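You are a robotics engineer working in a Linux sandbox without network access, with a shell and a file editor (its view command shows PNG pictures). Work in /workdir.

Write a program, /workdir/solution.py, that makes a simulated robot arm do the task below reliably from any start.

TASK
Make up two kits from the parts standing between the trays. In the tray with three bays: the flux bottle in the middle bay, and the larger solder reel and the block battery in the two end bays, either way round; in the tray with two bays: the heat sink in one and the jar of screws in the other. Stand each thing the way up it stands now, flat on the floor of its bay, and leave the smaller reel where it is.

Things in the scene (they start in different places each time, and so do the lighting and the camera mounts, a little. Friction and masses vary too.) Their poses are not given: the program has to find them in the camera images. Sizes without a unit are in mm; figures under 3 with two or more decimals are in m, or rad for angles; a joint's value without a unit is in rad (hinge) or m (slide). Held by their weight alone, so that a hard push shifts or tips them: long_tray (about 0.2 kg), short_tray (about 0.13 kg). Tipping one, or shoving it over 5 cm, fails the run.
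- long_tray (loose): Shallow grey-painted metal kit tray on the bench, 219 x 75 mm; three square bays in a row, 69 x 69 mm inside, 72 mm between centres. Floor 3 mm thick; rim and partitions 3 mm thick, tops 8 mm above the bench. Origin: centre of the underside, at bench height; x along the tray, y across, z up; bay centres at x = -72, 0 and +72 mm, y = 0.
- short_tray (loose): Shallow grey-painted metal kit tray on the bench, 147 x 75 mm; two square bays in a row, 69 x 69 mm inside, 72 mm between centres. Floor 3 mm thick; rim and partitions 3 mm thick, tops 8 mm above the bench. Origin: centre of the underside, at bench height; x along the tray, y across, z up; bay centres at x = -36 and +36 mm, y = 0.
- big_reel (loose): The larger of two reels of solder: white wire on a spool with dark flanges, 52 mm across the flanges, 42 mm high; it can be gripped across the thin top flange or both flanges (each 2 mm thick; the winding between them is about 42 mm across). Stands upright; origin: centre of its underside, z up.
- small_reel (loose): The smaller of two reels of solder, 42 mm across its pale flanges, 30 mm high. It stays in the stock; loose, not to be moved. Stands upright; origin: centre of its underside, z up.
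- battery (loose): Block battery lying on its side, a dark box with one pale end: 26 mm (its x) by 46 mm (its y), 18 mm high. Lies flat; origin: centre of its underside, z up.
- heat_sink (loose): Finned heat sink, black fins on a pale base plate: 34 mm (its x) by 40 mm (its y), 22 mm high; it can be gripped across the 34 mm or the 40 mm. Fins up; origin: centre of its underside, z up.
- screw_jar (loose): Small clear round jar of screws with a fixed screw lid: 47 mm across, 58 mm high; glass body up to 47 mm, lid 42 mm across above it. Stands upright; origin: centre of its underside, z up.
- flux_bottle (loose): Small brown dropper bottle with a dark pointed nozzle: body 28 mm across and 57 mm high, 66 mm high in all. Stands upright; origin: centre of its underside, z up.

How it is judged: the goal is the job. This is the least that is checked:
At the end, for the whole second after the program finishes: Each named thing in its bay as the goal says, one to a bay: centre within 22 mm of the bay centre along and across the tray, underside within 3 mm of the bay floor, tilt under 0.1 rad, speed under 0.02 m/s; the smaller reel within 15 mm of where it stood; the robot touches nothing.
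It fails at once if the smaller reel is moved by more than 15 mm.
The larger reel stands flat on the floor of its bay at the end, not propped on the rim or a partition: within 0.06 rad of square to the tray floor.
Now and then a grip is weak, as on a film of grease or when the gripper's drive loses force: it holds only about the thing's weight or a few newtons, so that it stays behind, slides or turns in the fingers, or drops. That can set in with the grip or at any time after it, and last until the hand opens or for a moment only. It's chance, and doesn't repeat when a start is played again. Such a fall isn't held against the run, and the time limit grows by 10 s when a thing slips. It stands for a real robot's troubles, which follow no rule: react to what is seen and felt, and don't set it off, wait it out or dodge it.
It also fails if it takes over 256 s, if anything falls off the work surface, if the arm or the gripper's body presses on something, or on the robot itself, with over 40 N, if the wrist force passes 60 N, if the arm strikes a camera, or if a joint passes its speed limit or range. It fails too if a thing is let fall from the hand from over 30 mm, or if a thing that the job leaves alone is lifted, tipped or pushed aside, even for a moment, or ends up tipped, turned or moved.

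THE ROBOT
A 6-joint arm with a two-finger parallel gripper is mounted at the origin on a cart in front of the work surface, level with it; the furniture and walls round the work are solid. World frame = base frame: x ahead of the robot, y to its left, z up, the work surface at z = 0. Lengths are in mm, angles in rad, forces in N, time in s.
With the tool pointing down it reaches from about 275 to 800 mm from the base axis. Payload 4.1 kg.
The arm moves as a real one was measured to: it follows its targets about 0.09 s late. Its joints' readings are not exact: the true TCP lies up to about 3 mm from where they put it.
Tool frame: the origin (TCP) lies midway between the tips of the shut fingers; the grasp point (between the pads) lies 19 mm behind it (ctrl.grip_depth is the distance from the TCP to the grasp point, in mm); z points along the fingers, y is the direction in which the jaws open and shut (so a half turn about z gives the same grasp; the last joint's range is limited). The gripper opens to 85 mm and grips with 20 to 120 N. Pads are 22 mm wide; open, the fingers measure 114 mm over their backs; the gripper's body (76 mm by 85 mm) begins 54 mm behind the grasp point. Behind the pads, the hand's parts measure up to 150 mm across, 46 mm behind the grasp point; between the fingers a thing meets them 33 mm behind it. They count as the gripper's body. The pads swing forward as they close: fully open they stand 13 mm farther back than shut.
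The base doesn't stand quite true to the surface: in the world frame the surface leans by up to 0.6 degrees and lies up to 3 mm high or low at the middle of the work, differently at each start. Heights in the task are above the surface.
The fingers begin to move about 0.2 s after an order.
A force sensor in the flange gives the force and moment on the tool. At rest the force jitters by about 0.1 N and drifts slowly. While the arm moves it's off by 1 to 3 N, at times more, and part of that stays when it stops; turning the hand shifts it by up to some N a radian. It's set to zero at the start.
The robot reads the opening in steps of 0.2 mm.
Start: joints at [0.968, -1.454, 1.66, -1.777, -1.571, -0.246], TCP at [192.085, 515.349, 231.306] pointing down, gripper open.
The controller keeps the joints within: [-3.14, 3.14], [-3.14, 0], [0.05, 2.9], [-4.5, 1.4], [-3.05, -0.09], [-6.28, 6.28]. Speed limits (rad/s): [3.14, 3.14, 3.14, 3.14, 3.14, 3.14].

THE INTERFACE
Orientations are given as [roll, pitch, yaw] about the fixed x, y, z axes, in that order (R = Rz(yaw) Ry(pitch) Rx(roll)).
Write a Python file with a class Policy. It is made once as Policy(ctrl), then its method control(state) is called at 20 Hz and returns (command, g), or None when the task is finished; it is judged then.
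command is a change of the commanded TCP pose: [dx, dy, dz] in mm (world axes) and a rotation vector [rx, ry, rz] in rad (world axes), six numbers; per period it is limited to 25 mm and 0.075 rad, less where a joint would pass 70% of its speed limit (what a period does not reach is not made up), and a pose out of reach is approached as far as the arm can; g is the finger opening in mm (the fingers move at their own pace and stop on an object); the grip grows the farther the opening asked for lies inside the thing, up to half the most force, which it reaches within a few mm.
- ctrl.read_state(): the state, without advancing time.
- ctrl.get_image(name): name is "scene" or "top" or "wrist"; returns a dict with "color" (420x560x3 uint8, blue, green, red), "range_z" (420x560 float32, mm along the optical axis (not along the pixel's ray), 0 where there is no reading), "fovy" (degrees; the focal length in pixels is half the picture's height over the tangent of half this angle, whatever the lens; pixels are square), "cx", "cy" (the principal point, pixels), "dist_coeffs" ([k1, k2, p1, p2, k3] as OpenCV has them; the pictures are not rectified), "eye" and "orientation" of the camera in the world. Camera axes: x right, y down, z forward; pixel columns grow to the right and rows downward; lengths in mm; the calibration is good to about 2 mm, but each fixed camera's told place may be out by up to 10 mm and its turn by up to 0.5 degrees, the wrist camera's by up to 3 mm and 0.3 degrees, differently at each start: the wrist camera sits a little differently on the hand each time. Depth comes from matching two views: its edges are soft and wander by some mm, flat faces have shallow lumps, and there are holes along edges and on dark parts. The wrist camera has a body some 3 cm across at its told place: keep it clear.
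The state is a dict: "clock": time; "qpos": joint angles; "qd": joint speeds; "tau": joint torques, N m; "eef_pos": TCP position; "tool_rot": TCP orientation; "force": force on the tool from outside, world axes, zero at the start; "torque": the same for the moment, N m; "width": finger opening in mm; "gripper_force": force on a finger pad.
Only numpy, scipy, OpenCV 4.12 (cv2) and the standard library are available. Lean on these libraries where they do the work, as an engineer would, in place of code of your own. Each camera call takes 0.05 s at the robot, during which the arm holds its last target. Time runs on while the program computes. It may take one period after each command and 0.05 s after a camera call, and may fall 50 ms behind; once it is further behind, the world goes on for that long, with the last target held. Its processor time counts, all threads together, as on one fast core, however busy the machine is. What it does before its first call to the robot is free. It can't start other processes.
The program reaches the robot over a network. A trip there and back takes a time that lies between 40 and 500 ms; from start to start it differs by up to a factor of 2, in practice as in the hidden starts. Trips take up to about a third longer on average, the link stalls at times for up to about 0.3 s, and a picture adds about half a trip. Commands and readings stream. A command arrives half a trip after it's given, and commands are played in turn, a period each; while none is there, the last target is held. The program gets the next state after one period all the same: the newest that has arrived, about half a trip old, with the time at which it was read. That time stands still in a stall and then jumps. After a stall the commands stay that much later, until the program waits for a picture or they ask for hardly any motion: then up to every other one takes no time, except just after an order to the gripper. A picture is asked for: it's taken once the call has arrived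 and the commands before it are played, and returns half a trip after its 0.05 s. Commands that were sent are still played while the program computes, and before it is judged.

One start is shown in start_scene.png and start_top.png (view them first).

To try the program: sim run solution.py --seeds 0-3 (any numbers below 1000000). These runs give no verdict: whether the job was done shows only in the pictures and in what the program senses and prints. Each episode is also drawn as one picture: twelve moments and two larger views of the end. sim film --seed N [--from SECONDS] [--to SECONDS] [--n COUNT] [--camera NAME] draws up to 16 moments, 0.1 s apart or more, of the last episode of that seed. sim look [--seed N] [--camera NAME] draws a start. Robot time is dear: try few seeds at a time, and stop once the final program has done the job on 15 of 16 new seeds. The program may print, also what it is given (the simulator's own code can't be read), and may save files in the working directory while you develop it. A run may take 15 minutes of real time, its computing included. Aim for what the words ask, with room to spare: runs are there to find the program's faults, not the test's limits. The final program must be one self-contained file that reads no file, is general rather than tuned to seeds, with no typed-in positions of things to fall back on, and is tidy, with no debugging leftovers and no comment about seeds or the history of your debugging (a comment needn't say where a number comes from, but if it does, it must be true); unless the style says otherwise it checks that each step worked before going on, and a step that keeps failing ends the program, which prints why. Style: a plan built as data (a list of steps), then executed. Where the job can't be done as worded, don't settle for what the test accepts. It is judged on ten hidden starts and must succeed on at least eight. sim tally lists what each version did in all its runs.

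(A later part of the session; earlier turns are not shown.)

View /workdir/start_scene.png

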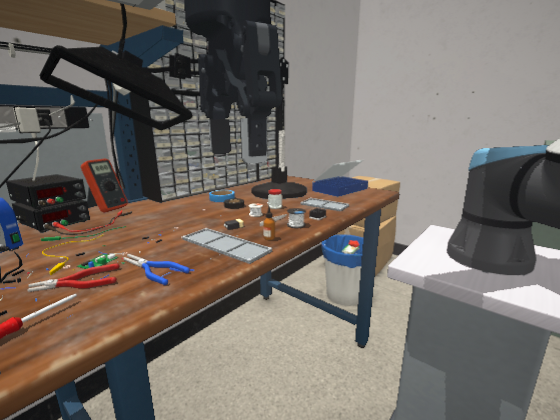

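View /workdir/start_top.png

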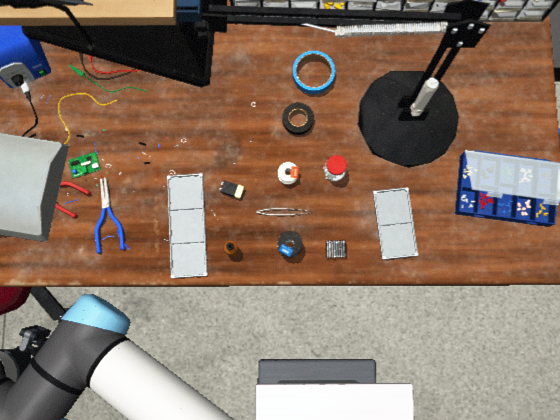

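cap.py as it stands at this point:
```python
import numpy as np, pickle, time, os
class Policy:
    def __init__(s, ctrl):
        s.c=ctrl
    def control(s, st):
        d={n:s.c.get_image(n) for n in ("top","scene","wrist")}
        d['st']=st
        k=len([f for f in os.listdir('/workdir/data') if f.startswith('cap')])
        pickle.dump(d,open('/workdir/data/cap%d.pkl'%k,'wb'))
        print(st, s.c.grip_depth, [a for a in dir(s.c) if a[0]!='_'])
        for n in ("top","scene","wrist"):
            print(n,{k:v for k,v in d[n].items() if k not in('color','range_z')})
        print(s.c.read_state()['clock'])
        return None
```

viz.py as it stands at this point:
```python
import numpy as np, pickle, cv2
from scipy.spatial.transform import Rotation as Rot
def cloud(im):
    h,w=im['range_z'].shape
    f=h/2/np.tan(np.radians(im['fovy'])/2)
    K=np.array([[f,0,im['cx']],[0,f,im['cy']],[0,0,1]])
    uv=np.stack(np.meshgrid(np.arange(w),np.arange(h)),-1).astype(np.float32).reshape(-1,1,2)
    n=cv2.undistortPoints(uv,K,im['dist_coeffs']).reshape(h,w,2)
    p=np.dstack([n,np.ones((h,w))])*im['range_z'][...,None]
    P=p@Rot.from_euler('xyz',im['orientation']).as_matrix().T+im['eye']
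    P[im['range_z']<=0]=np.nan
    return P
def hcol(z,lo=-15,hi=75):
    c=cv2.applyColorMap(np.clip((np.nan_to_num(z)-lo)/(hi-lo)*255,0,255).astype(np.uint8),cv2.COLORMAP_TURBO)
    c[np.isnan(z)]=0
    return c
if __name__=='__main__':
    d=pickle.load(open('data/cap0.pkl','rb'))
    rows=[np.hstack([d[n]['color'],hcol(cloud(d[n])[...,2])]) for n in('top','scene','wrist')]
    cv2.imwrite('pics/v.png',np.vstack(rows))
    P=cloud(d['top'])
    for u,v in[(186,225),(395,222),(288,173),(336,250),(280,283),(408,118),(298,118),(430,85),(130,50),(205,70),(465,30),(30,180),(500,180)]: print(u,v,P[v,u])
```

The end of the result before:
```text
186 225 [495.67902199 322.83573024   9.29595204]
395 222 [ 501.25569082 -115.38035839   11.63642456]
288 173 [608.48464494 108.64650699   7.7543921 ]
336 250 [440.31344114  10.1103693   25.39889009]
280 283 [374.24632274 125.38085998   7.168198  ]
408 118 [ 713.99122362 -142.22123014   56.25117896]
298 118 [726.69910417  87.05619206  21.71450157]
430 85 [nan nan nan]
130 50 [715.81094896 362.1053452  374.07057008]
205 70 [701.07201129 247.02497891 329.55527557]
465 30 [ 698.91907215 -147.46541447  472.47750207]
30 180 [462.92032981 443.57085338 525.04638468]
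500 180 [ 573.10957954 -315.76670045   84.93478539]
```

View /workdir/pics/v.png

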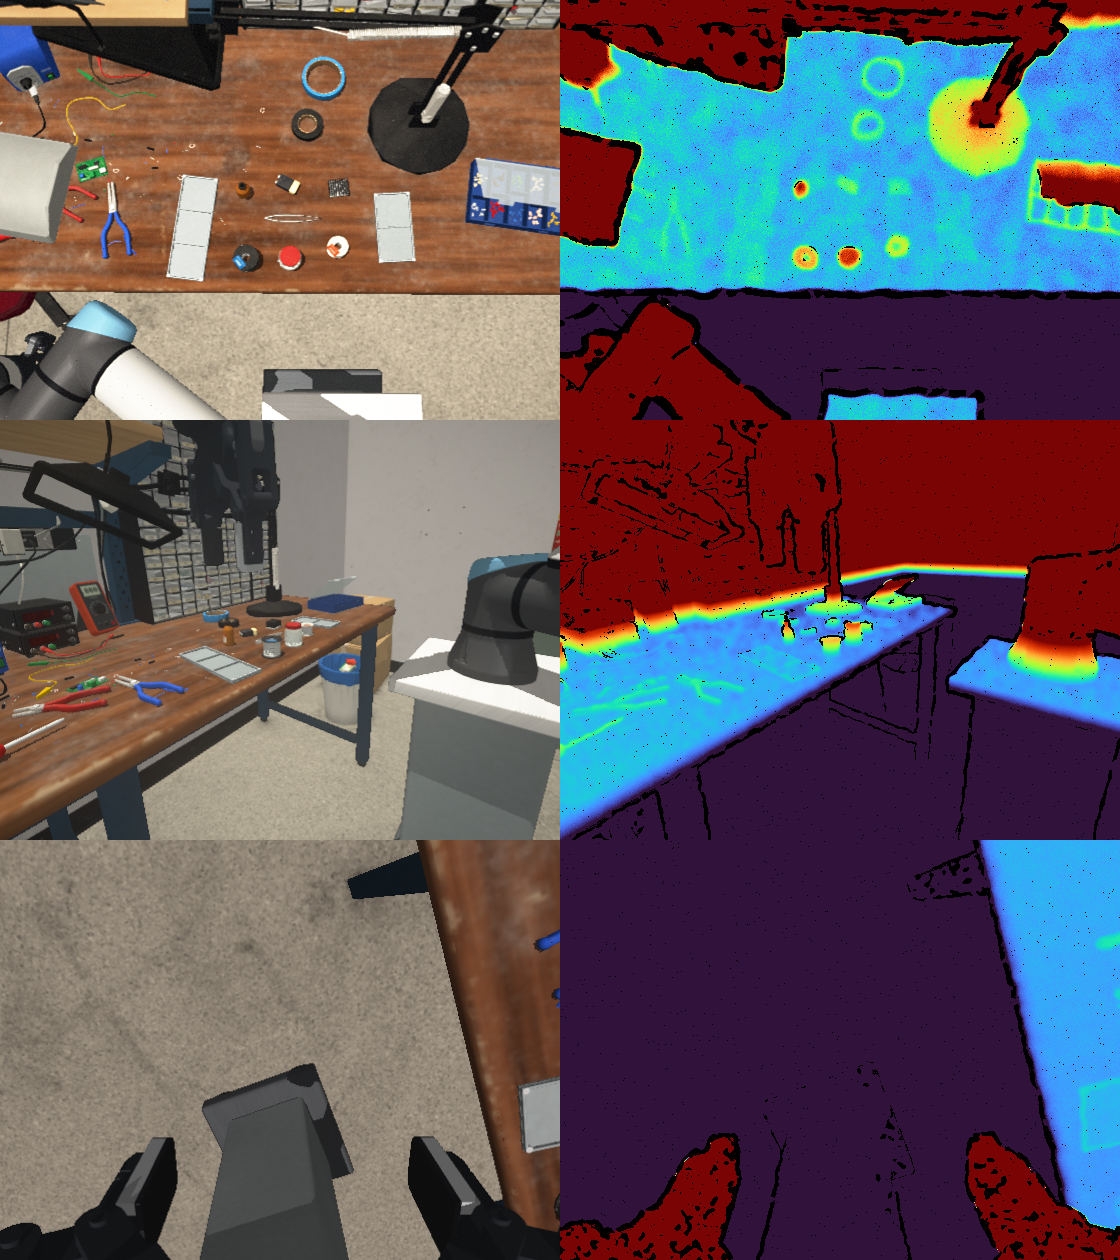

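```bash
cd /workdir; cat > v2.py <<'E'
from viz import *
d=pickle.load(open('data/cap0.pkl','rb'))
P=np.vstack([cloud(d[n]).reshape(-1,3) for n in('top','scene')]);C=np.vstack([d[n]['color'].reshape(-1,3) for n in('top','scene')])
ok=~np.isnan(P[:,0])&(P[:,2]>-30)&(P[:,2]<800);P=P[ok];C=C[ok]
o=np.argsort(P[:,2]);P=P[o];C=C[o]
img=np.full((1000,1200,3),255,np.uint8)
r=(950-P[:,0]).astype(int);c=(750-P[:,1]).astype(int)
col=hcol(P[:,2][:,None],0,700)[:,0]
for a,b,k in zip(r,c,col):
    if 0<=a<1000 and 0<=b<1200: img[a:a+3,b:b+3]=k
for x in range(0,1000,100): cv2.line(img,(0,950-x),(1200,950-x),(128,)*3);cv2.putText(img,str(x),(0,950-x),0,.5,(0,0,255))
for y in range(-400,800,100): cv2.line(img,(750-y,0),(750-y,1000),(128,)*3);cv2.putText(img,str(y),(750-y,990),0,.5,(0,0,255))
for z in range(0,700,50): cv2.putText(img,str(z),(1150,990-z//2),0,.5,tuple(map(int,hcol(np.array([[z*1.]]),0,700)[0,0])),2)
cv2.imwrite('pics/v.png',img)
E
python3 v2.py
```

View /workdir/pics/v.png

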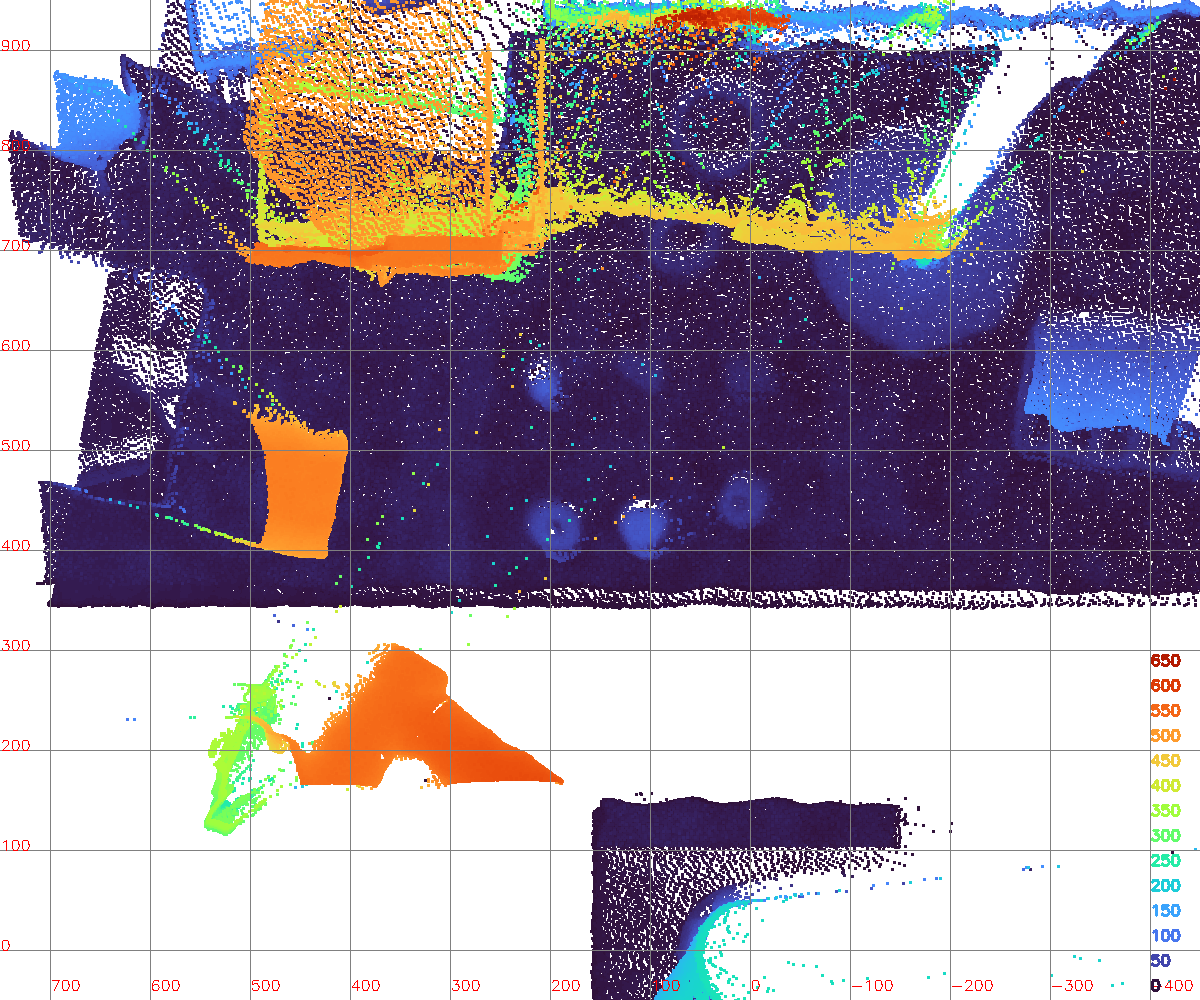

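```bash
cd /workdir; cat > cap.py <<'E'
import numpy as np, pickle, os
from scipy.spatial.transform import Rotation as Rot
def down(y): return Rot.from_euler('xyz',[np.pi,0,y])
class Policy:
    def __init__(s, ctrl):
        s.c=ctrl; s.g=None
    def control(s, st):
        s.st=st
        if s.g is None:
            s.p=st['eef_pos'].copy(); s.R=Rot.from_euler('xyz',st['tool_rot']); s.g=s.run()
        return next(s.g,None)
    def move(s,p,y):
        d=np.array(p)-s.p; r=(down(y)*s.R.inv()).as_rotvec()
        n=int(max(np.linalg.norm(d)/10,np.linalg.norm(r)/.04,8))
        for k in np.diff((1-np.cos(np.linspace(0,np.pi,n+1)))/2): yield np.r_[d,r]*k,85
        s.p=np.array(p,float);s.R=down(y)
    def run(s):
        out=[dict(s.c.get_image('top'),st=s.st)]
        yield from s.move([330,220,200],1.2)
        h=np.pi/2
        for p,y in [([490,100,200],0),([490,-90,150],0),([490,280,150],0),([430,150,110],h),([430,30,110],h),([580,30,110],h),([580,150,110],h),([500,280,150],2*h-.001),([500,100,200],2*h),([500,-90,150],2*h)]:
            yield from s.move(p,y)
            for _ in range(6): yield np.zeros(6),85
            im=s.c.get_image('wrist')
            yield np.zeros(6),85
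            out.append(dict(im,st=s.st)); print(s.st['clock'],s.st['eef_pos']-p,s.st['force'],s.st['qpos'][5])
        k=len([f for f in os.listdir('/workdir/data') if f.startswith('w')])
        pickle.dump(out,open('/workdir/data/w%d.pkl'%k,'wb'))
E
sim run cap.py --seeds 1; cat > v3.py <<'E'
from viz import *
import sys
d=pickle.load(open('data/w%s.pkl'%sys.argv[1],'rb'))
idx=list(map(int,sys.argv[2:]))
cv2.imwrite('pics/v.png',np.vstack([np.hstack([d[i]['color'],hcol(cloud(d[i])[...,2],-8,68)]) for i in idx]))
E
python3 v3.py 0 1 2 3; cp pics/v.png pics/v1.png;  python3 v3.py 0 4 6 9
```

View /workdir/pics/v1.png

View /workdir/pics/v.png

```text
seed 1: ran (26.09 s)
  peaks (forces smoothed over 0.04 s; joint_speed as a share of its limit): {'wrist_N': 3.19, 'joint_speed': 0.46}
  printed:
    4.6167 [0.01458519 0.00501021 0.01785312] [-4.20760019  0.48950418 -0.65637086] -0.069948
    6.5417 [-0.00437593 -0.00521014  0.00403368] [-4.76037603  0.64429412 -0.2099689 ] -0.453972
    9.4083 [0.01090005 0.00971293 0.02029029] [-3.91147482  0.05413729  0.02584424] 0.279408
    12.4417 [ 0.00178979 -0.00932115  0.01107514] [1.66496329 0.90212792 0.20120685] -1.533828
    14.0333 [-0.00117372  0.00603969  0.00165529] [ 1.32957813  2.28912795 -0.57722066] -1.817256
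    15.825 [-0.00034103  0.00210068 -0.00102338] [ 0.98583938  1.34690976 -0.35532085] -1.751952
    17.475 [-0.00360108 -0.01180682  0.01159639] [0.61832707 1.23600015 0.29009064] -1.5433080000000001
    20.4083 [ 0.00437054 -0.0147131   0.00076578] [ 0.17395336  6.03687634 -0.27518823] -2.866116
    22.325 [-0.01092676 -0.00537055 -0.00120323] [-0.58216886  6.80420355 -0.53655987] -3.210108
    24.35 [0.00665496 0.00091979 0.01131246] [-0.01342104  6.82879653  0.2131162 ] -3.586584
seed 1 drawn, picture: /workdir/pics/film_2_1.png
1 run
```

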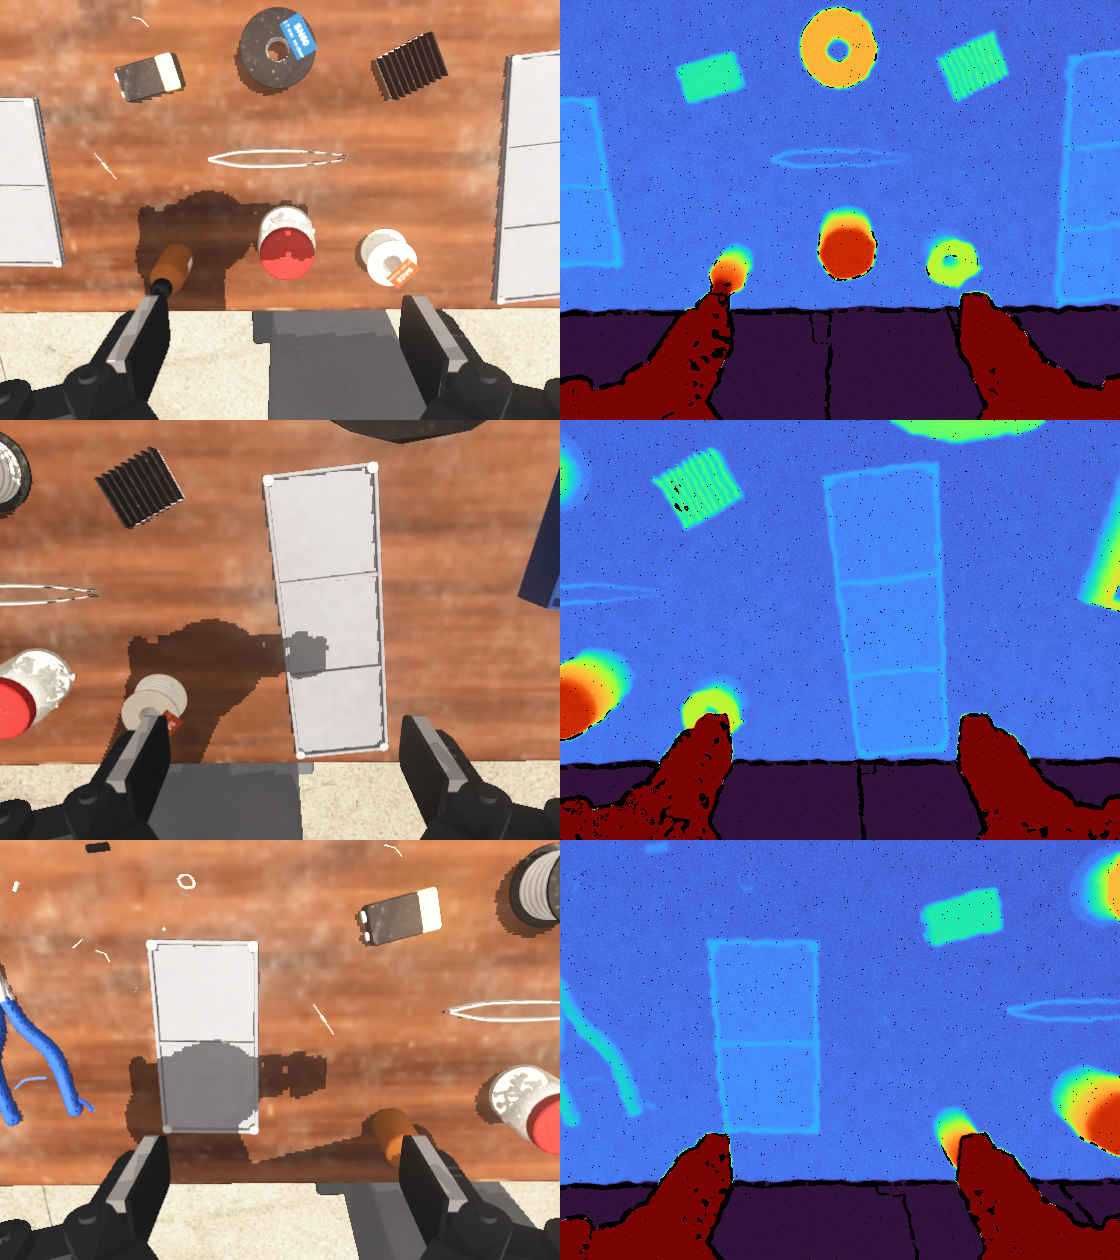

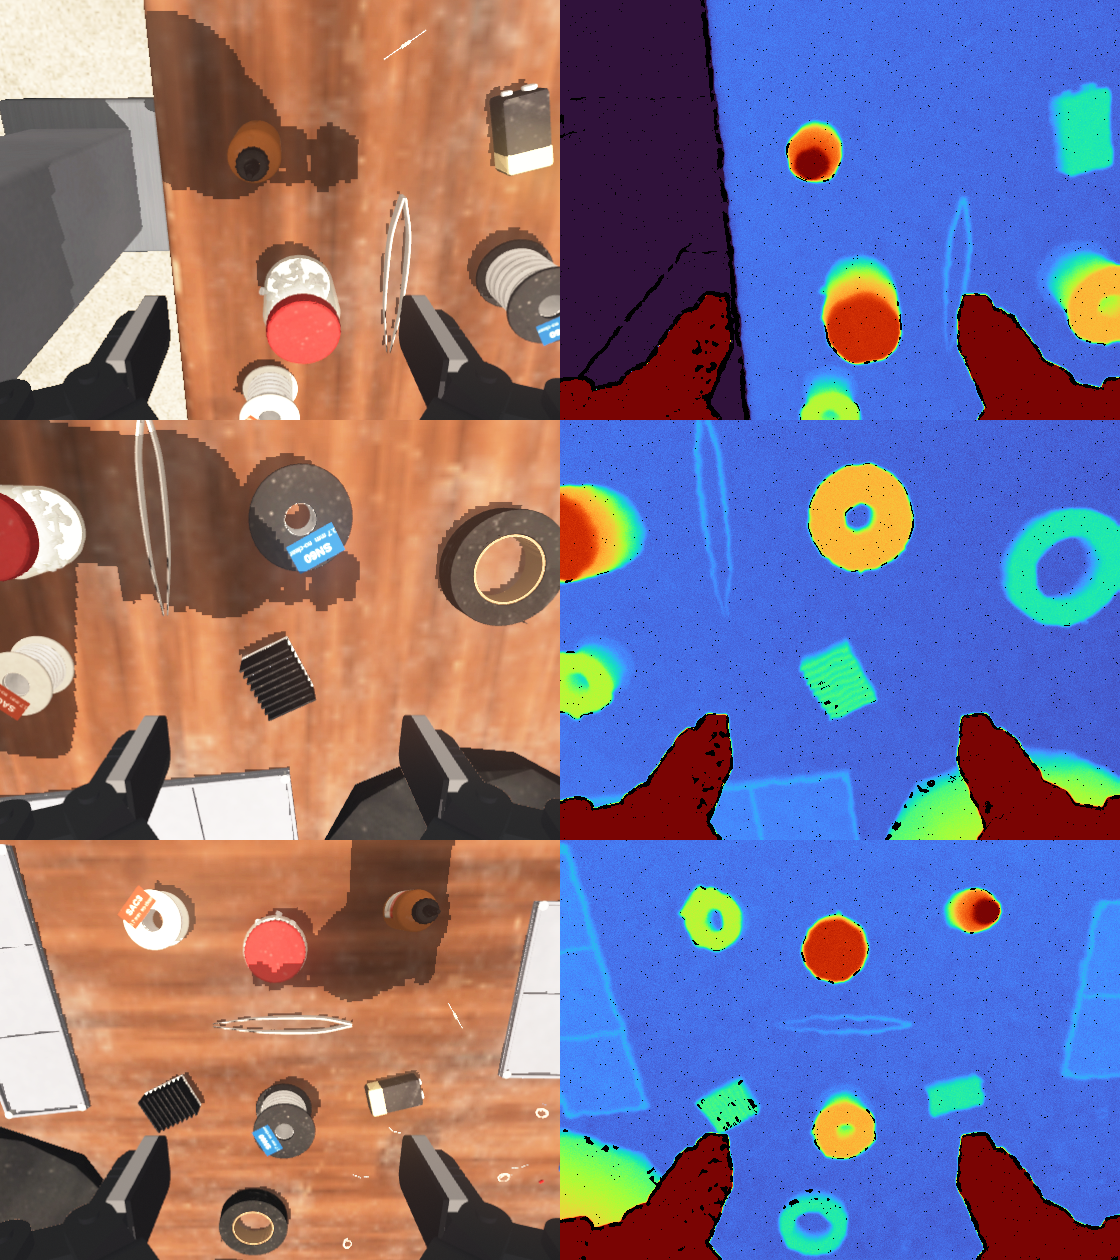

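```bash
cd /workdir; cat > solution.py <<'E'
"""Make up two kits: move five parts from the stock into the bays of two trays.

The top camera finds the trays roughly; everything else is measured in the wrist
camera's depth, as heights above the bench. The job is a list of steps (build_plan)
that Policy.execute works through. Units: mm, rad, N, s.
"""
from dataclasses import dataclass

import cv2
import numpy as np
from scipy.sparse.csgraph import dijkstra
from scipy.spatial.transform import Rotation

PERIOD = 0.05
UP = np.array([0.0, 0.0, 1.0])

# Trays
BAY_COUNT = {"long_tray": 3, "short_tray": 2}
BAY_PITCH, BAY_INSIDE, WALL = 72.0, 69.0, 3.0
FLOOR_HEIGHT, RIM_HEIGHT = 3.0, 8.0
ABOVE_RIM = 12.0            # what rises higher than this is not part of a tray

# Hand
FULL_OPENING = 85.0
FINGER_THICKNESS = 15.0
EMPTY_WIDTH = 3.0           # fingers closer than this hold nothing
FIRM_GRIP = 15.0            # least pad force of a sound grip

# Motion
WORK_YAW = np.pi            # wrist camera on the robot's side, away from the lamps
LOOK_LIMIT = np.array([590.0, 280.0])   # x, y: the raised arm stays short of the lamps
TRANSIT_RADIUS = 400.0      # the arm swings in at this reach, short of the lamp head
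LOOK_HEIGHT, TRAY_LOOK_HEIGHT, SURVEY_HEIGHT = 100.0, 140.0, 190.0
TRAVEL_SPEED, CARRY_SPEED, APPROACH_SPEED, TOUCH_SPEED = 250.0, 120.0, 60.0, 5.0
TURN_SPEED = 1.2
BUMP_FORCE, APPROACH_FORCE, TOUCH_FORCE = 20.0, 8.0, 3.0
TOUCH_GAP = 7.0             # the last part of a set-down goes by feel
MAX_TRIES = 5


@dataclass(frozen=True)
class Kind:
    width: float            # the side that is gripped
    length: float
    height: float
    grasp_height: float     # of the TCP above the part's underside
    is_round: bool

    @property
    def radius(self):
        return self.width / 2 if self.is_round else np.hypot(self.width, self.length) / 2


KINDS = {
    "big_reel": Kind(52, 52, 42, 18, True),
    "small_reel": Kind(42, 42, 30, 0, True),
    "screw_jar": Kind(47, 47, 58, 20, True),
    "flux_bottle": Kind(28, 28, 66, 28, True),
    "heat_sink": Kind(34, 40, 22, 6, False),
    "battery": Kind(26, 46, 18, 5, False),
}

# Part, tray, and the bays it may go in. Tall parts go first, to make room for the hand.
KITS = [
    ("screw_jar", "short_tray", (0, 1)),
    ("big_reel", "long_tray", (0, 2)),
    ("flux_bottle", "long_tray", (1,)),
    ("heat_sink", "short_tray", (0, 1)),
    ("battery", "long_tray", (0, 2)),
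]


# ---------------------------------------------------------------- the plan

@dataclass(frozen=True)
class Step:
    action: str             # a method of Policy
    args: tuple = ()
    retry_from: "Step" = None   # where to take the plan up after a failure; default: here

    def __str__(self):
        return f"{self.action}({', '.join(map(str, self.args))})"


class StepFailed(Exception):
    """A step's check showed that it did not work."""


def build_plan():
    plan = [Step("find_trays"), Step("swing_in"), Step("survey_stock"),
            Step("calibrate_camera", ("big_reel",))]
    plan += [Step("measure_tray", (tray,)) for tray in BAY_COUNT]
    for part, tray, bays in KITS:
        locate = Step("locate", (part,))
        plan += [Step("choose_bay", (part, tray, bays)), locate]
        plan += [Step(action, (part,), retry_from=locate)
                 for action in ("grasp", "lift", "carry", "set_down", "check_placed")]
    plan += [Step("check_kit", (tray,)) for tray in BAY_COUNT]
    return plan


# ---------------------------------------------------------------- geometry

def heading(angle):
    return np.array([np.cos(angle), np.sin(angle)])


def in_frame(offsets, angle):
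    """Plane vectors as seen along and across the direction `angle`."""
    return offsets @ np.column_stack([heading(angle), heading(angle + np.pi / 2)])


def work_yaw(angle):
    """Of `angle` and its half turn, the one nearer to WORK_YAW."""
    return WORK_YAW + (angle - WORK_YAW + np.pi / 2) % np.pi - np.pi / 2


def pointing_down(yaw):
    return Rotation.from_euler("xyz", [np.pi, 0.0, yaw])


def segment_distance(a, b, point):
    """Distance of `point` from the segments a-b (arrays that broadcast)."""
    span = b - a
    share = np.sum((point - a) * span, -1) / np.maximum(np.sum(span * span, -1), 1e-9)
    return np.linalg.norm(a + np.clip(share, 0, 1)[..., None] * span - point, axis=-1)


def depth_inside(corners, point):
    """How far `point` lies inside the hull of `corners`; negative outside."""
    hull = cv2.convexHull(np.float32(corners))
    return cv2.pointPolygonTest(hull, (float(point[0]), float(point[1])), True)


def plan_route(start, goal, discs, area):
    """A short polyline within the hull of `area` that cuts the (centre, radius) discs least."""
    low, high = np.min(area, 0), np.max(area, 0)
    grid = np.mgrid[low[0]:high[0]:12, low[1]:high[1]:24].reshape(2, -1).T
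    nodes = np.array([start, goal] + [p for p in grid if depth_inside(area, p) >= 0])
    a, b = nodes[:, None], nodes[None]
    cost = np.linalg.norm(b - a, axis=-1) + 15.0
    for centre, radius in discs:
        cost += 60.0 * np.maximum(radius - segment_distance(a, b, centre), 0)
    _, towards_goal = dijkstra(cost, indices=1, return_predecessors=True)
    route = [0]
    while route[-1] != 1:
        route.append(towards_goal[route[-1]])
    return nodes[route]


@dataclass
class Tray:
    bay_count: int
    centre: np.ndarray
    yaw: float
    bench_z: float = 0.0    # world z of the bench at its centre

    @property
    def bays(self):
        along = (np.arange(self.bay_count) - (self.bay_count - 1) / 2) * BAY_PITCH
        return self.centre + np.outer(along, heading(self.yaw))


@dataclass
class Blob:
    """Something that rises from the bench, with the smallest rectangle round it."""
    centre: np.ndarray
    yaw: float              # of the long side
    width: float
    length: float
    height: float
    lean: float             # of its top face against the bench
    bench_z: float          # world z of the bench under it

    def mismatch(self, kind):
        return np.linalg.norm([self.width - kind.width, self.length - kind.length,
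                               self.height - kind.height])


# ---------------------------------------------------------------- perception

def point_cloud(image):
    """World position of every pixel."""
    depth = image["range_z"]
    rows, cols = depth.shape
    focal = rows / 2 / np.tan(np.radians(image["fovy"]) / 2)
    matrix = np.array([[focal, 0, image["cx"]], [0, focal, image["cy"]], [0, 0, 1]])
    pixels = np.dstack(np.meshgrid(np.arange(cols), np.arange(rows))).astype(np.float32)
    rays = cv2.undistortPoints(pixels.reshape(-1, 1, 2), matrix, np.asarray(image["dist_coeffs"]))
    local = np.dstack([rays.reshape(rows, cols, 2) * depth[..., None], depth])
    return local @ Rotation.from_euler("xyz", image["orientation"]).as_matrix().T + image["eye"]


def plan_view(xy, values, origin, shape, cell):
    """Mean of `values` on a grid over the bench, indexed [x, y]; 0 where nothing was seen."""
    index = np.round((xy - origin) / cell).astype(int)
    inside = np.all((index >= 0) & (index < shape), axis=1)
    flat = np.ravel_multi_index(index[inside].T, shape)
    total, count = (
        cv2.GaussianBlur(np.bincount(flat, w, np.prod(shape)).reshape(shape).astype(np.float32),
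                         (3, 3), 0.6)
        for w in (values[inside], None))
    return total / np.maximum(count, 1e-3)


def tray_edge_distance(local, bay_count):
    """How far points in a tray's frame lie outside its outline; negative inside."""
    half = (np.array([bay_count, 1]) * BAY_PITCH + WALL) / 2
    return np.max(np.abs(local) - half, axis=-1)


def tray_silhouette(local, bay_count):
    """+1 on the tray, -1 on a band of bench round it."""
    outside = tray_edge_distance(local, bay_count)
    return np.select([outside < 0, outside < 14], [1.0, -1.0])


def tray_relief(local, bay_count):
    """Height, from the bay floors, of the tray and a band of bench round it."""
    outside = tray_edge_distance(local, bay_count)
    from_bay = (local[..., 0] + bay_count * BAY_PITCH / 2) % BAY_PITCH - BAY_PITCH / 2
    in_bay = np.maximum(np.abs(from_bay), np.abs(local[..., 1])) < BAY_INSIDE / 2
    return np.select([outside > 6, outside > 0, ~in_bay],
                     [0.0, -FLOOR_HEIGHT, RIM_HEIGHT - FLOOR_HEIGHT])


def match_tray(xy, values, model, bay_count, yaws, cell):
    """The tray pose at which `model` fits the values best, and the fit (1 is perfect)."""
    reach = int((bay_count * BAY_PITCH / 2 + 30) / cell)
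    origin = xy.min(0) - reach * cell
    shape = tuple((np.ptp(xy, axis=0) / cell).astype(int) + 2 * reach + 2)
    picture = plan_view(xy, values, origin, shape, cell)
    offsets = np.moveaxis(np.mgrid[-reach:reach + 1, -reach:reach + 1], 0, -1) * cell
    matches = []
    for yaw in yaws:
        template = model(in_frame(offsets, yaw), bay_count).astype(np.float32)
        template = cv2.GaussianBlur(template, (0, 0), 1.2)
        _, peak, _, (col, row) = cv2.minMaxLoc(cv2.matchTemplate(picture, template, cv2.TM_CCORR))
        centre = origin + (np.array([row, col]) + reach) * cell
        matches.append((Tray(bay_count, centre, yaw), peak / np.sum(template ** 2)))
    return max(matches, key=lambda match: match[1])


def trays_from_above(image):
    """Rough poses of both trays, as grey rectangles at bench height."""
    points = point_cloud(image)
    on_bench = (image["range_z"] > 0) & (np.abs(points[..., 2]) < 30)
    colour = image["color"][on_bench].astype(float)
    paleness = colour.min(1) / np.maximum(colour.max(1), 80)
    xy, greyness = points[on_bench][:, :2], np.clip((paleness - 0.62) / 0.15, -1, 1)
    trays = {}
    for name, count in BAY_COUNT.items():
        tray, fit = match_tray(xy, greyness, tray_silhouette, count,
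                               np.radians(np.arange(-90, 90, 4)), 4.0)
        if fit < 0.5:
            raise StepFailed(f"the top camera does not show the {name}")
        greyness[tray_edge_distance(in_frame(xy - tray.centre, tray.yaw), count) < 5] = -1
        trays[name] = tray
    return trays


class View:
    """A wrist picture as world points and their heights above the bench."""

    def __init__(self, image, correction):
        depth = image["range_z"]
        seen = depth > 0
        points = point_cloud(image) + correction
        self.bench = self.fit_bench(points[::4, ::4][seen[::4, ::4]])
        heights = points[..., 2] - self.bench_z(points[..., :2])

        # Soft edges smear points into the air behind a thing: leave out steps in depth.
        window = np.ones((3, 3), np.uint8)
        smooth = cv2.medianBlur(depth, 3)
        step = cv2.dilate(smooth, window) - cv2.erode(np.where(smooth > 0, smooth, 1e4), window)
        sound = seen & (step < 7) & (np.abs(depth - smooth) < 4)

        hidden = (seen & (heights > LOOK_HEIGHT - 10)).astype(np.uint8)
        hidden = cv2.morphologyEx(hidden, cv2.MORPH_OPEN, window)
        hidden[[0, -1]] = hidden[:, [0, -1]] = 1
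        self.at_border = cv2.dilate(hidden, window, iterations=5)[sound] > 0
        self.points, self.heights = points[sound], heights[sound]

    @staticmethod
    def fit_bench(points):
        points = points[np.abs(points[:, 2]) < 15]
        if len(points) < 500:
            raise StepFailed("the wrist camera does not show the bench")
        design = np.column_stack([points[:, :2], np.ones(len(points))])
        plane = np.array([0.0, 0.0, np.percentile(points[:, 2], 35)])
        for above in (4.0, 2.0, 1.5, 1.2, 1.2, 1.2):
            error = points[:, 2] - design @ plane
            near = (error < above) & (error > -3 * above)
            plane = np.linalg.lstsq(design[near], points[near, 2], rcond=None)[0]
        return plane

    def bench_z(self, xy):
        return xy @ self.bench[:2] + self.bench[2]

    def blobs(self):
        """Everything taller than a tray that neither the fingers nor the frame cut off."""
        raised = (self.heights > ABOVE_RIM) & (self.heights < LOOK_HEIGHT - 15)
        if not raised.any():
            return []
        xy, heights, at_border = self.points[raised, :2], self.heights[raised], self.at_border[raised]
        cells = ((xy - xy.min(0)) / 2).astype(int)
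        counts = np.zeros(cells.max(0) + 1, int)
        np.add.at(counts, tuple(cells.T), 1)
        solid = cv2.morphologyEx(np.uint8(counts > 1), cv2.MORPH_CLOSE, np.ones((3, 3), np.uint8))
        label_count, labels = cv2.connectedComponents(solid)
        labels = labels[tuple(cells.T)]
        members = (labels == label for label in range(1, label_count))
        return [self.describe(xy[m], heights[m]) for m in members
                if m.sum() > 250 and at_border[m].sum() < 10]

    def describe(self, xy, heights):
        top = np.percentile(heights, 98)
        centre, (length, width), degrees = cv2.minAreaRect(np.float32(xy[heights > 0.6 * top]))
        if length < width:
            length, width, degrees = width, length, degrees + 90
        centre = np.array(centre)
        face = np.column_stack([xy, heights])[heights > top - 10]
        for tolerance in (3.0, 1.5, 1.0, 1.0):
            mean, axes = cv2.PCACompute(face, None)
            error = np.abs((face - mean) @ axes[2])
            face = face[error <= max(tolerance, np.median(error))]
        lean = np.arccos(min(abs(axes[2, 2]), 1.0))
        return Blob(centre, np.radians(degrees), width, length, top, lean, self.bench_z(centre))

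    def refine_tray(self, rough):
        """A tray's pose from the relief of its rim and partitions."""
        xy = self.points[:, :2]
        outside = tray_edge_distance(in_frame(xy - rough.centre, rough.yaw), rough.bay_count)
        near = (outside < 45) & (np.abs(self.heights - FLOOR_HEIGHT) < 7)
        if near.sum() < 2000:
            raise StepFailed("the tray is out of the wrist camera's view")
        tray = rough
        for cell, turns in ((2.0, np.arange(-14, 15, 2)), (1.0, np.arange(-1.5, 1.6, 0.5))):
            tray, fit = match_tray(xy[near], self.heights[near] - FLOOR_HEIGHT, tray_relief,
                                   tray.bay_count, tray.yaw + np.radians(turns), cell)
        if fit < 0.35:
            raise StepFailed("the tray's rim is not where it was expected")
        tray.bench_z = self.bench_z(tray.centre)
        return tray

    def held_part(self, tcp, yaw, width):
        """Of the part between the pads: its edge nearest the camera, along the tool's x,
        and the height of its top, both from the TCP. None if nothing is there."""
        local = in_frame(self.points[:, :2] - tcp[:2], yaw)
        rise = self.points[:, 2] - tcp[2]
        between = ((np.abs(local[:, 0]) < 38) & (np.abs(local[:, 1]) < max(width / 2 - 5, 3))
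                   & (rise > 0) & (rise < 48))
        if between.sum() < 100:
            return None
        return np.array([np.percentile(local[between, 0], 98), np.percentile(rise[between], 95)])


# ---------------------------------------------------------------- motion

class Arm:
    """Keeps the commanded pose; its generator methods yield one command a period."""

    def __init__(self, state):
        self.state = state
        self.position = np.array(state["eef_pos"], float)
        self.rotation = Rotation.from_euler("xyz", state["tool_rot"])
        self.yaw = state["tool_rot"][2]
        self.opening = FULL_OPENING

    def command(self, position, yaw):
        rotation = pointing_down(yaw)
        change = np.r_[position - self.position, (rotation * self.rotation.inv()).as_rotvec()]
        self.position, self.rotation, self.yaw = position, rotation, yaw
        return change, self.opening

    def wait(self, seconds):
        for _ in range(round(seconds / PERIOD)):
            yield np.zeros(6), self.opening

    def trajectory(self, waypoints, yaw, speed):
        """x, y, z, yaw for each period, with the ends and the corners smoothed."""
        path = np.vstack([self.position, waypoints])
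        distance = np.r_[0, np.cumsum(np.linalg.norm(np.diff(path, axis=0), axis=1) + 1e-6)]
        duration = max(distance[-1] / speed, abs(yaw - self.yaw) / TURN_SPEED)
        ramp = np.hanning(10)[1:-1]
        periods = int(np.ceil(duration / PERIOD))
        share = np.clip(np.arange(2 - len(ramp), periods + len(ramp)) / periods, 0, 1)
        tracks = [np.interp(share * distance[-1], distance, axis) for axis in path.T]
        tracks.append(self.yaw + share * (yaw - self.yaw))
        return np.column_stack([np.convolve(track, ramp / ramp.sum(), "valid") for track in tracks])

    def move_until(self, stop, waypoints, yaw, speed):
        """Follow the waypoints until the arm is at the last; True if `stop()` came first."""
        for pose in self.trajectory(waypoints, yaw, speed):
            if stop():
                return True
            yield self.command(pose[:3], pose[3])
        for _ in range(round(3.0 / PERIOD)):
            if stop():
                return True
            turn = Rotation.from_euler("xyz", self.state["tool_rot"]) * self.rotation.inv()
            if np.linalg.norm(self.state["eef_pos"] - self.position) < 0.4 and turn.magnitude() < 0.005:
                return False
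            yield from self.wait(PERIOD)
        self.position = np.array(self.state["eef_pos"], float)
        self.rotation = Rotation.from_euler("xyz", self.state["tool_rot"])
        raise StepFailed("the arm did not reach its target")

    def move(self, waypoints, yaw=None, speed=TRAVEL_SPEED, carrying=False):
        """A move through free space; fails on a bump, or if a carried part is lost."""
        rest = np.array(self.state["force"])

        def lost():
            return carrying and self.state["width"] < EMPTY_WIDTH

        def trouble():
            return lost() or np.linalg.norm(self.state["force"] - rest) > BUMP_FORCE

        if (yield from self.move_until(trouble, waypoints, self.yaw if yaw is None else yaw, speed)):
            if lost():
                raise StepFailed("the part slipped out of the fingers")
            yield from self.back_off()
            raise StepFailed("the hand bumped into something")

    def lower(self, z, speed, force):
        """Go straight down to `z`, or until pushed back with `force`; True if pushed back."""
        rest = self.state["force"][2]
        touched = yield from self.move_until(lambda: self.state["force"][2] - rest > force,
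                                             np.r_[self.position[:2], z], self.yaw, speed)
        if touched:
            yield from self.back_off()
        return touched

    def back_off(self):
        """Take back what was commanded beyond the place of the latest reading."""
        felt_at = np.array(self.state["eef_pos"], float)
        periods = int(np.linalg.norm(felt_at - self.position) / (TRAVEL_SPEED * PERIOD)) + 1
        for position in np.linspace(self.position, felt_at, periods + 1)[1:]:
            yield self.command(position, self.yaw)
        yield from self.wait(0.5)

    def rise(self, z):
        if self.position[2] < z:
            yield from self.move_until(lambda: False, np.r_[self.position[:2], z],
                                       self.yaw, CARRY_SPEED)

    def set_fingers(self, opening):
        """Order an opening and wait until the fingers have come to rest."""
        self.opening = opening
        first = width = self.state["width"]
        since = self.state["clock"]
        for _ in range(round(3.0 / PERIOD)):
            yield from self.wait(PERIOD)
            if abs(self.state["width"] - width) > 0.3:
                width, since = self.state["width"], self.state["clock"]
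            stopped = abs(width - first) > 1 and self.state["clock"] - since > 0.25
            if stopped or abs(width - opening) < 1:
                return


# ---------------------------------------------------------------- the job

class Policy:
    def __init__(self, ctrl):
        self.ctrl = ctrl
        self.arm = None
        self.commands = self.execute(build_plan())
        self.camera_error = np.zeros(2)     # along and across the hand's yaw
        self.trays = {}                     # name: Tray
        self.parts = {}                     # name: Blob, as last seen
        self.targets = {}                   # part name: (tray name, bay index)
        self.area = None                    # points whose hull is the free working area
        self.held = None                    # name of the part the fingers closed on
        self.held_at = None                 # View.held_part just after they closed
        self.hang = 0.0                     # its underside below the TCP at that time
        self.route = None

    def control(self, state):
        if self.arm is None:
            self.arm = Arm(state)
        self.arm.state = state
        return next(self.commands, None)

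    def execute(self, plan):
        failures = dict.fromkeys(plan, 0)
        index = 0
        while index < len(plan):
            step = plan[index]
            try:
                yield from getattr(self, step.action)(*step.args) or ()
                index += 1
            except StepFailed as reason:
                failures[step] += 1
                print(f"{self.arm.state['clock']:.1f} s: {step} failed: {reason}")
                try:
                    yield from self.withdraw()
                except StepFailed as worse:
                    print(f"Stopped: cannot withdraw the hand: {worse}")
                    return
                if failures[step] == MAX_TRIES:
                    print(f"Stopped: {step} failed {MAX_TRIES} times: {reason}")
                    return
                index = plan.index(step.retry_from or step)
        print("Both kits are made up and checked.")

    # Looking

    def look(self):
        along, across = self.camera_error
        error = along * heading(self.arm.yaw) + across * heading(self.arm.yaw + np.pi / 2)
        return View(self.ctrl.get_image("wrist"), np.r_[-error, 0.0])

    def look_at(self, xy, height, yaw=WORK_YAW):
        yield from self.arm.rise(LOOK_HEIGHT - 10)
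        self.arm.opening = FULL_OPENING
        yield from self.arm.move(np.r_[np.minimum(xy, LOOK_LIMIT), height], yaw)
        yield from self.arm.set_fingers(FULL_OPENING)
        return self.look()

    def recognise(self, name, view):
        """The blob in view that is the named part standing the right way up, or None."""
        kind = KINDS[name]

        def is_another(blob):
            return any(np.linalg.norm(blob.centre - part.centre) < 15
                       for other, part in self.parts.items() if other != name)

        blobs = [blob for blob in view.blobs()
                 if blob.mismatch(kind) < 14 and -5 < blob.height - kind.height < 11
                 and depth_inside(self.area, blob.centre) > -70 and not is_another(blob)]
        return min(blobs, key=lambda blob: blob.mismatch(kind), default=None)

    def slip_in_hand(self):
        """How far the held part has moved since the grasp: along the tool's x, and down."""
        arm = self.arm
        now = self.look().held_part(arm.position, arm.yaw, arm.state["width"])
        if now is None:
            raise StepFailed("the part is no longer between the pads")
        return now[0] - self.held_at[0], self.held_at[1] - now[1]

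    # Steps that take stock

    def find_trays(self):
        self.trays = trays_from_above(self.ctrl.get_image("top"))

    def stock_centre(self):
        return np.mean([tray.centre for tray in self.trays.values()], axis=0)

    def swing_in(self):
        centre = self.stock_centre()
        halfway = self.arm.position[:2] + centre
        halfway *= TRANSIT_RADIUS / np.linalg.norm(halfway)
        yield from self.arm.move([np.r_[halfway, SURVEY_HEIGHT], np.r_[centre, SURVEY_HEIGHT]], WORK_YAW)

    def survey_stock(self):
        bays = np.vstack([tray.bays for tray in self.trays.values()])
        blobs = []
        for offset in ((-35, 0), (55, 0), (0, 60), (0, -60)):
            view = yield from self.look_at(self.stock_centre() + offset, SURVEY_HEIGHT)
            blobs += [blob for blob in view.blobs() if depth_inside(bays, blob.centre) > -90]
            self.parts = {}
            for blob in blobs:
                name = min(KINDS, key=lambda name: blob.mismatch(KINDS[name]))
                rival = self.parts.get(name)
                if blob.mismatch(KINDS[name]) < (rival.mismatch(KINDS[name]) if rival else 9):
                    self.parts[name] = blob
            if len(self.parts) == len(KINDS):
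                self.area = np.vstack([bays] + [part.centre for part in self.parts.values()])
                return
        raise StepFailed(f"not found between the trays: {sorted(set(KINDS) - set(self.parts))}")

    def calibrate_camera(self, name):
        """A half turn of the hand moves a part's image by twice the camera's sideways error."""
        yaws, centres = (WORK_YAW - np.pi / 2, WORK_YAW + np.pi / 2), []
        for yaw in yaws:
            view = yield from self.look_at(self.parts[name].centre, LOOK_HEIGHT, yaw)
            blob = self.recognise(name, view)
            if blob is None:
                raise StepFailed("the part is not in view")
            centres.append(blob.centre)
        error = in_frame((centres[0] - centres[1]) / 2, yaws[0])
        if np.linalg.norm(error) > 8:
            raise StepFailed("the two views disagree by more than the camera's mount can explain")
        self.camera_error = error

    def measure_tray(self, name):
        tray = self.trays[name]
        view = yield from self.look_at(tray.centre, TRAY_LOOK_HEIGHT, work_yaw(tray.yaw))
        self.trays[name] = view.refine_tray(tray)
        return view

    # Steps that move a part

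    def choose_bay(self, name, tray, bays):
        free = [bay for bay in bays if (tray, bay) not in self.targets.values()]
        distance = np.linalg.norm(self.trays[tray].bays - self.parts[name].centre, axis=1)
        self.targets[name] = tray, min(free, key=lambda bay: distance[bay])

    def target(self, name):
        """The part's tray and the centre of its bay."""
        tray, bay = self.targets[name]
        return self.trays[tray], self.trays[tray].bays[bay]

    def locate(self, name):
        """Measure the part from close above; search the work area if it is not where it was."""
        blob = self.recognise(name, (yield from self.look_at(self.parts[name].centre, LOOK_HEIGHT)))
        if blob is None:
            for spot in np.linspace(*[tray.centre for tray in self.trays.values()], 3):
                for offset in ((-45, 0), (55, 0)):
                    blob = blob or self.recognise(
                        name, (yield from self.look_at(spot + offset, TRAY_LOOK_HEIGHT)))
        if blob and np.linalg.norm(blob.centre - self.parts[name].centre) > 20:
            blob = self.recognise(name, (yield from self.look_at(blob.centre, LOOK_HEIGHT))) or blob
        if blob is None:
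            raise StepFailed("the part is not standing anywhere in the work area")
        self.parts[name] = blob

    def grasp_yaw(self, name, opening):
        """Boxes are taken across their width; round parts where the fingers have room."""
        part = self.parts[name]
        if not KINDS[name].is_round:
            return work_yaw(part.yaw)
        tray_yaw = work_yaw(self.target(name)[0].yaw)

        def merit(yaw):
            jaw = heading(yaw + np.pi / 2) * (opening / 2 + FINGER_THICKNESS)
            room = min(segment_distance(part.centre - jaw, part.centre + jaw, blob.centre)
                       - KINDS[other].radius for other, blob in self.parts.items() if other != name)
            return min(room, 40) - 3 * abs(yaw - tray_yaw)

        return max(work_yaw(tray_yaw + np.radians(np.arange(0, 180, 10))), key=merit)

    def grasp(self, name):
        arm, part, kind = self.arm, self.parts[name], KINDS[name]
        opening = min(kind.width + 26, FULL_OPENING)
        underside = part.bench_z + np.clip(part.height - kind.height - 1, 0, FLOOR_HEIGHT + 1)
        arm.opening = opening
        yield from arm.move(np.r_[part.centre, LOOK_HEIGHT - 10], self.grasp_yaw(name, opening))
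        if (yield from arm.lower(underside + kind.grasp_height, APPROACH_SPEED, APPROACH_FORCE)):
            if arm.position[2] > underside + kind.grasp_height + 4:
                raise StepFailed("the fingers met something on the way down")
            yield from arm.rise(arm.position[2] + 4)
        self.held, self.hang = name, arm.position[2] - underside
        yield from arm.set_fingers(0.0)
        width, force = arm.state["width"], arm.state["gripper_force"]
        if not kind.width - 6 < width < kind.length + 5:
            raise StepFailed(f"the fingers stopped at {width:.0f} mm")
        if force < FIRM_GRIP:
            raise StepFailed(f"the grip is weak ({force:.1f} N)")
        self.held_at = self.look().held_part(arm.position, arm.yaw, width)
        if self.held_at is None:
            raise StepFailed("the part does not show between the pads")

    def lift(self, name):
        """Plan a low way round the other parts, so that a fall does no harm, and rise to it."""
        arm, kind = self.arm, KINDS[name]
        span = max(kind.radius, kind.width / 2 + FINGER_THICKNESS + 3)
        others = [(blob, KINDS[other].radius) for other, blob in self.parts.items() if other != name]
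        route = plan_route(arm.position[:2], self.target(name)[1],
                           [(blob.centre, radius + span + 10) for blob, radius in others], self.area)
        height = kind.height + ABOVE_RIM
        for blob, radius in others:
            room = segment_distance(route[:-1], route[1:], blob.centre).min() - radius
            if room < kind.radius + 7:      # under the part
                height = max(height, blob.height + self.hang + 12)
            elif room < span + 7:           # under the finger tips
                height = max(height, blob.height + 10)
            elif room < 85:                 # under the knuckles
                height = max(height, blob.height - 25)
        z = self.parts[name].bench_z + height
        self.route = np.column_stack([route, np.full(len(route), z)])
        yield from arm.move(self.route[0], speed=APPROACH_SPEED, carrying=True)
        _, sunk = self.slip_in_hand()
        if sunk > 5:
            raise StepFailed(f"the part slid {sunk:.0f} mm down in the fingers")

    def carry(self, name):
        tray, _ = self.target(name)
        yield from self.arm.move(self.route[1:], work_yaw(tray.yaw), CARRY_SPEED, carrying=True)

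    def set_down(self, name):
        arm = self.arm
        tray, bay = self.target(name)
        seated = tray.bench_z + FLOOR_HEIGHT + self.hang
        shift, sunk = self.slip_in_hand()
        if abs(shift) > 2:
            yield from arm.move(np.r_[bay - shift * heading(arm.yaw), arm.position[2]],
                                speed=APPROACH_SPEED, carrying=True)
        yield from self.put_down(seated + sunk)

    def put_down(self, z):
        """Lower the held part until it is felt to stand, with the TCP near `z`, and let go."""
        arm = self.arm
        touched = False
        if arm.position[2] > z + TOUCH_GAP:
            touched = yield from arm.lower(z + TOUCH_GAP, APPROACH_SPEED, APPROACH_FORCE)
        if not touched and arm.state["width"] > EMPTY_WIDTH:
            yield from arm.lower(z - 3, TOUCH_SPEED, TOUCH_FORCE)
        opening = KINDS[self.held].width + 16
        self.held = None
        if arm.state["width"] > EMPTY_WIDTH:
            yield from arm.set_fingers(min(max(opening, arm.state["width"] + 12), FULL_OPENING))

    def withdraw(self):
        """After a failure: put down what the hand still holds, and rise clear of the work."""
        arm = self.arm
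        yield from arm.wait(0.6)
        if self.held:
            part = self.parts[self.held]
            part.centre = arm.position[:2].copy()
            if arm.state["width"] > EMPTY_WIDTH:
                seen = self.look().held_part(arm.position, arm.yaw, arm.state["width"])
                hang = KINDS[self.held].height - (0.0 if seen is None else seen[1])
                yield from self.put_down(min(part.bench_z + max(hang, self.hang), arm.position[2]))
            self.held = None
        yield from arm.rise(LOOK_HEIGHT)

    # Steps that check the result

    def require_seated(self, name, view):
        kind, blob = KINDS[name], self.recognise(name, view)
        if blob is None:
            raise StepFailed(f"the {name} is not seen standing at its bay")
        self.parts[name] = blob
        tray, bay = self.target(name)
        off_centre = np.abs(in_frame(blob.centre - bay, tray.yaw)).max()
        if off_centre > min((BAY_INSIDE - kind.length) / 2 + 1, 15):
            raise StepFailed(f"the {name} stands {off_centre:.0f} mm from the centre of its bay")
        if blob.height > FLOOR_HEIGHT + kind.height + 3:
            raise StepFailed(f"the {name} does not stand flat on the floor of its bay")

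    def check_placed(self, name):
        self.parts[name].centre = self.target(name)[1]
        view = yield from self.measure_tray(self.targets[name][0])
        self.require_seated(name, view)

    def check_kit(self, tray):
        view = yield from self.measure_tray(tray)
        for name, (its_tray, _) in self.targets.items():
            if its_tray == tray:
                self.require_seated(name, view)
E
cat > off.py <<'E'
import pickle,time,numpy as np
from solution import *
np.set_printoptions(precision=1,suppress=True)
d=pickle.load(open('data/w0.pkl','rb'))
print(trays_from_above(pickle.load(open('data/cap0.pkl','rb'))['top']))
t=time.process_time();T=trays_from_above(d[0]);print(T,time.process_time()-t)
for i,im in enumerate(d[1:],1):
    t=time.process_time();v=View(im,np.zeros(3));t1=time.process_time();B=v.blobs();print(i,v.bench*[1e3,1e3,1],round(t1-t,2),round(time.process_time()-t1,2))
    for b in B:
        n=min(KINDS,key=lambda n:b.mismatch(KINDS[n]));print('   %-12s %.1f'%(n,b.mismatch(KINDS[n])),b.centre,np.array([b.width,b.length,b.height,np.degrees(b.yaw),b.bench_z]),round(b.lean,3))
    for n,tr in T.items():
        if abs(tr.centre[1]-im['st']['eef_pos'][1])<90:
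            t=time.process_time();print('   ',v.refine_tray(tr),time.process_time()-t)
E
python3 off.py
```

```text
{'long_tray': Tray(bay_count=3, centre=array([491.2, 311. ]), yaw=np.float64(-0.10471975511965978), bench_z=0.0), 'short_tray': Tray(bay_count=2, centre=array([ 491.2, -113. ]), yaw=np.float64(0.03490658503988659), bench_z=0.0)}
{'long_tray': Tray(bay_count=3, centre=array([ 472.6, -116. ]), yaw=np.float64(0.10471975511965978), bench_z=0.0), 'short_tray': Tray(bay_count=2, centre=array([476.6, 344. ]), yaw=np.float64(-0.03490658503988659), bench_z=0.0)} 0.19872875000000012
1 [-6.5  1.9  5.1] 0.03 0.02
   small_reel   4.3 [420.6   7.9] [ 38.5  39.9  31.5 132.1   2.4] 0.014
   screw_jar    7.4 [441.4  97.6] [40.3 43.9 58.6  2.8  2.4] 0.003
   battery      1.4 [568.8 201. ] [ 26.1  44.9  18.8 105.1   1.8] 0.017
   heat_sink    1.6 [576.7   2.3] [ 33.3  41.3  21.5 117.9   1.4] 0.023
   big_reel     5.0 [587.8 103.7] [47.9 49.5 43.4 55.4  1.5] 0.007
2 [-6.   0.8  5.1] 0.03 0.01
   heat_sink    4.1 [574.9   2.7] [ 34.6  44.1  21.4 117.2   1.6] 0.028
    Tray(bay_count=3, centre=array([ 478. , -126.7]), yaw=np.float64(0.12217304763960307), bench_z=np.float64(2.120324588966062)) 0.13556712599999998
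3 [-7.4  2.5  4.9] 0.04 0.01
   battery      3.1 [569.9 203.5] [ 26.6  49.   18.8 103.6   1.1] 0.012
    Tray(bay_count=2, centre=array([481.2, 335.6]), yaw=np.float64(-0.008726646259971648), bench_z=np.float64(2.139684149196663)) 0.06485356400000009
4 [-5.9  0.   4.7] 0.03 0.01
   flux_bottle  14.9 [414.6 195.5] [ 19.5  24.6  77.8 164.5   2.3] 1.435
   screw_jar    6.7 [440.   97.8] [ 42.   42.6  58.5 151.3   2.1] 0.011
   battery      3.2 [568.2 201.2] [ 28.6  47.9  18.5 104.    1.4] 0.012
5 [-5.7 -0.3  4.7] 0.03 0.02
   small_reel   4.1 [419.3   5.1] [38.1 41.6 31.3 60.9  2.3] 0.003
   screw_jar    8.7 [438.4  94.9] [ 39.8  42.3  58.8 134.7   2.2] 0.001
   heat_sink    3.0 [575.8   0.1] [ 35.4  42.6  22.2 118.2   1.4] 0.01
6 [-6.5 -0.2  5. ] 0.03 0.01
   heat_sink    2.5 [576.2  -0.7] [ 32.8  42.2  21.9 117.2   1.3] 0.022
   big_reel     2.9 [587.8 100.1] [ 49.5  51.3  43.3 153.7   1.2] 0.002
7 [-6.9 -0.2  5.2] 0.03 0.01
   battery      1.2 [569.1 199.7] [ 25.7  46.9  18.6 105.6   1.3] 0.003
   big_reel     2.6 [588.2 100.4] [ 49.8  51.3  43.2 117.3   1.1] 0.005
8 [-5.4  0.8  4.4] 0.03 0.0
   flux_bottle  14.0 [417.5 196.7] [19.  24.2 76.   5.9  2.3] 1.439
    Tray(bay_count=2, centre=array([484.9, 333.6]), yaw=np.float64(-0.017453292519943295), bench_z=np.float64(2.0419140947441377)) 0.09591263100000003
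9 [-5.1 -0.   4.7] 0.03 0.02
   small_reel   2.8 [423.1   4.3] [ 40.   40.8  31.6 143.8   2.5] 0.007
   flux_bottle  16.2 [416.5 186.3] [ 16.9  25.1  77.5 176.2   2.5] 1.438
   screw_jar    11.3 [442.8  94.2] [ 38.9  39.1  58.8 154.2   2.4] 0.004
   battery      1.0 [570.2 199.1] [ 25.8  46.6  18.7 105.6   1.7] 0.02
   heat_sink    5.7 [582.2   0.4] [ 38.2  43.9  21.7 118.9   1.7] 0.026
   big_reel     4.5 [589.3 101.2] [ 47.9  50.6  43.3 132.3   1.6] 0.011
   big_reel     28.7 [711.   71.3] [ 62.7  65.9  19.4 176.3   1. ] 0.011
10 [-4.7 -1.   4.3] 0.03 0.01
   small_reel   4.0 [420.6   3.5] [38.5 41.  31.4 33.1  2.3] 0.008
   battery      5.6 [575.2  -1.6] [ 25.2  40.5  17.8 120.1   1.6] 0.074
    Tray(bay_count=3, centre=array([ 482.7, -129. ]), yaw=np.float64(0.12217304763960307), bench_z=np.float64(2.149966995144284)) 0.13345298500000036
```

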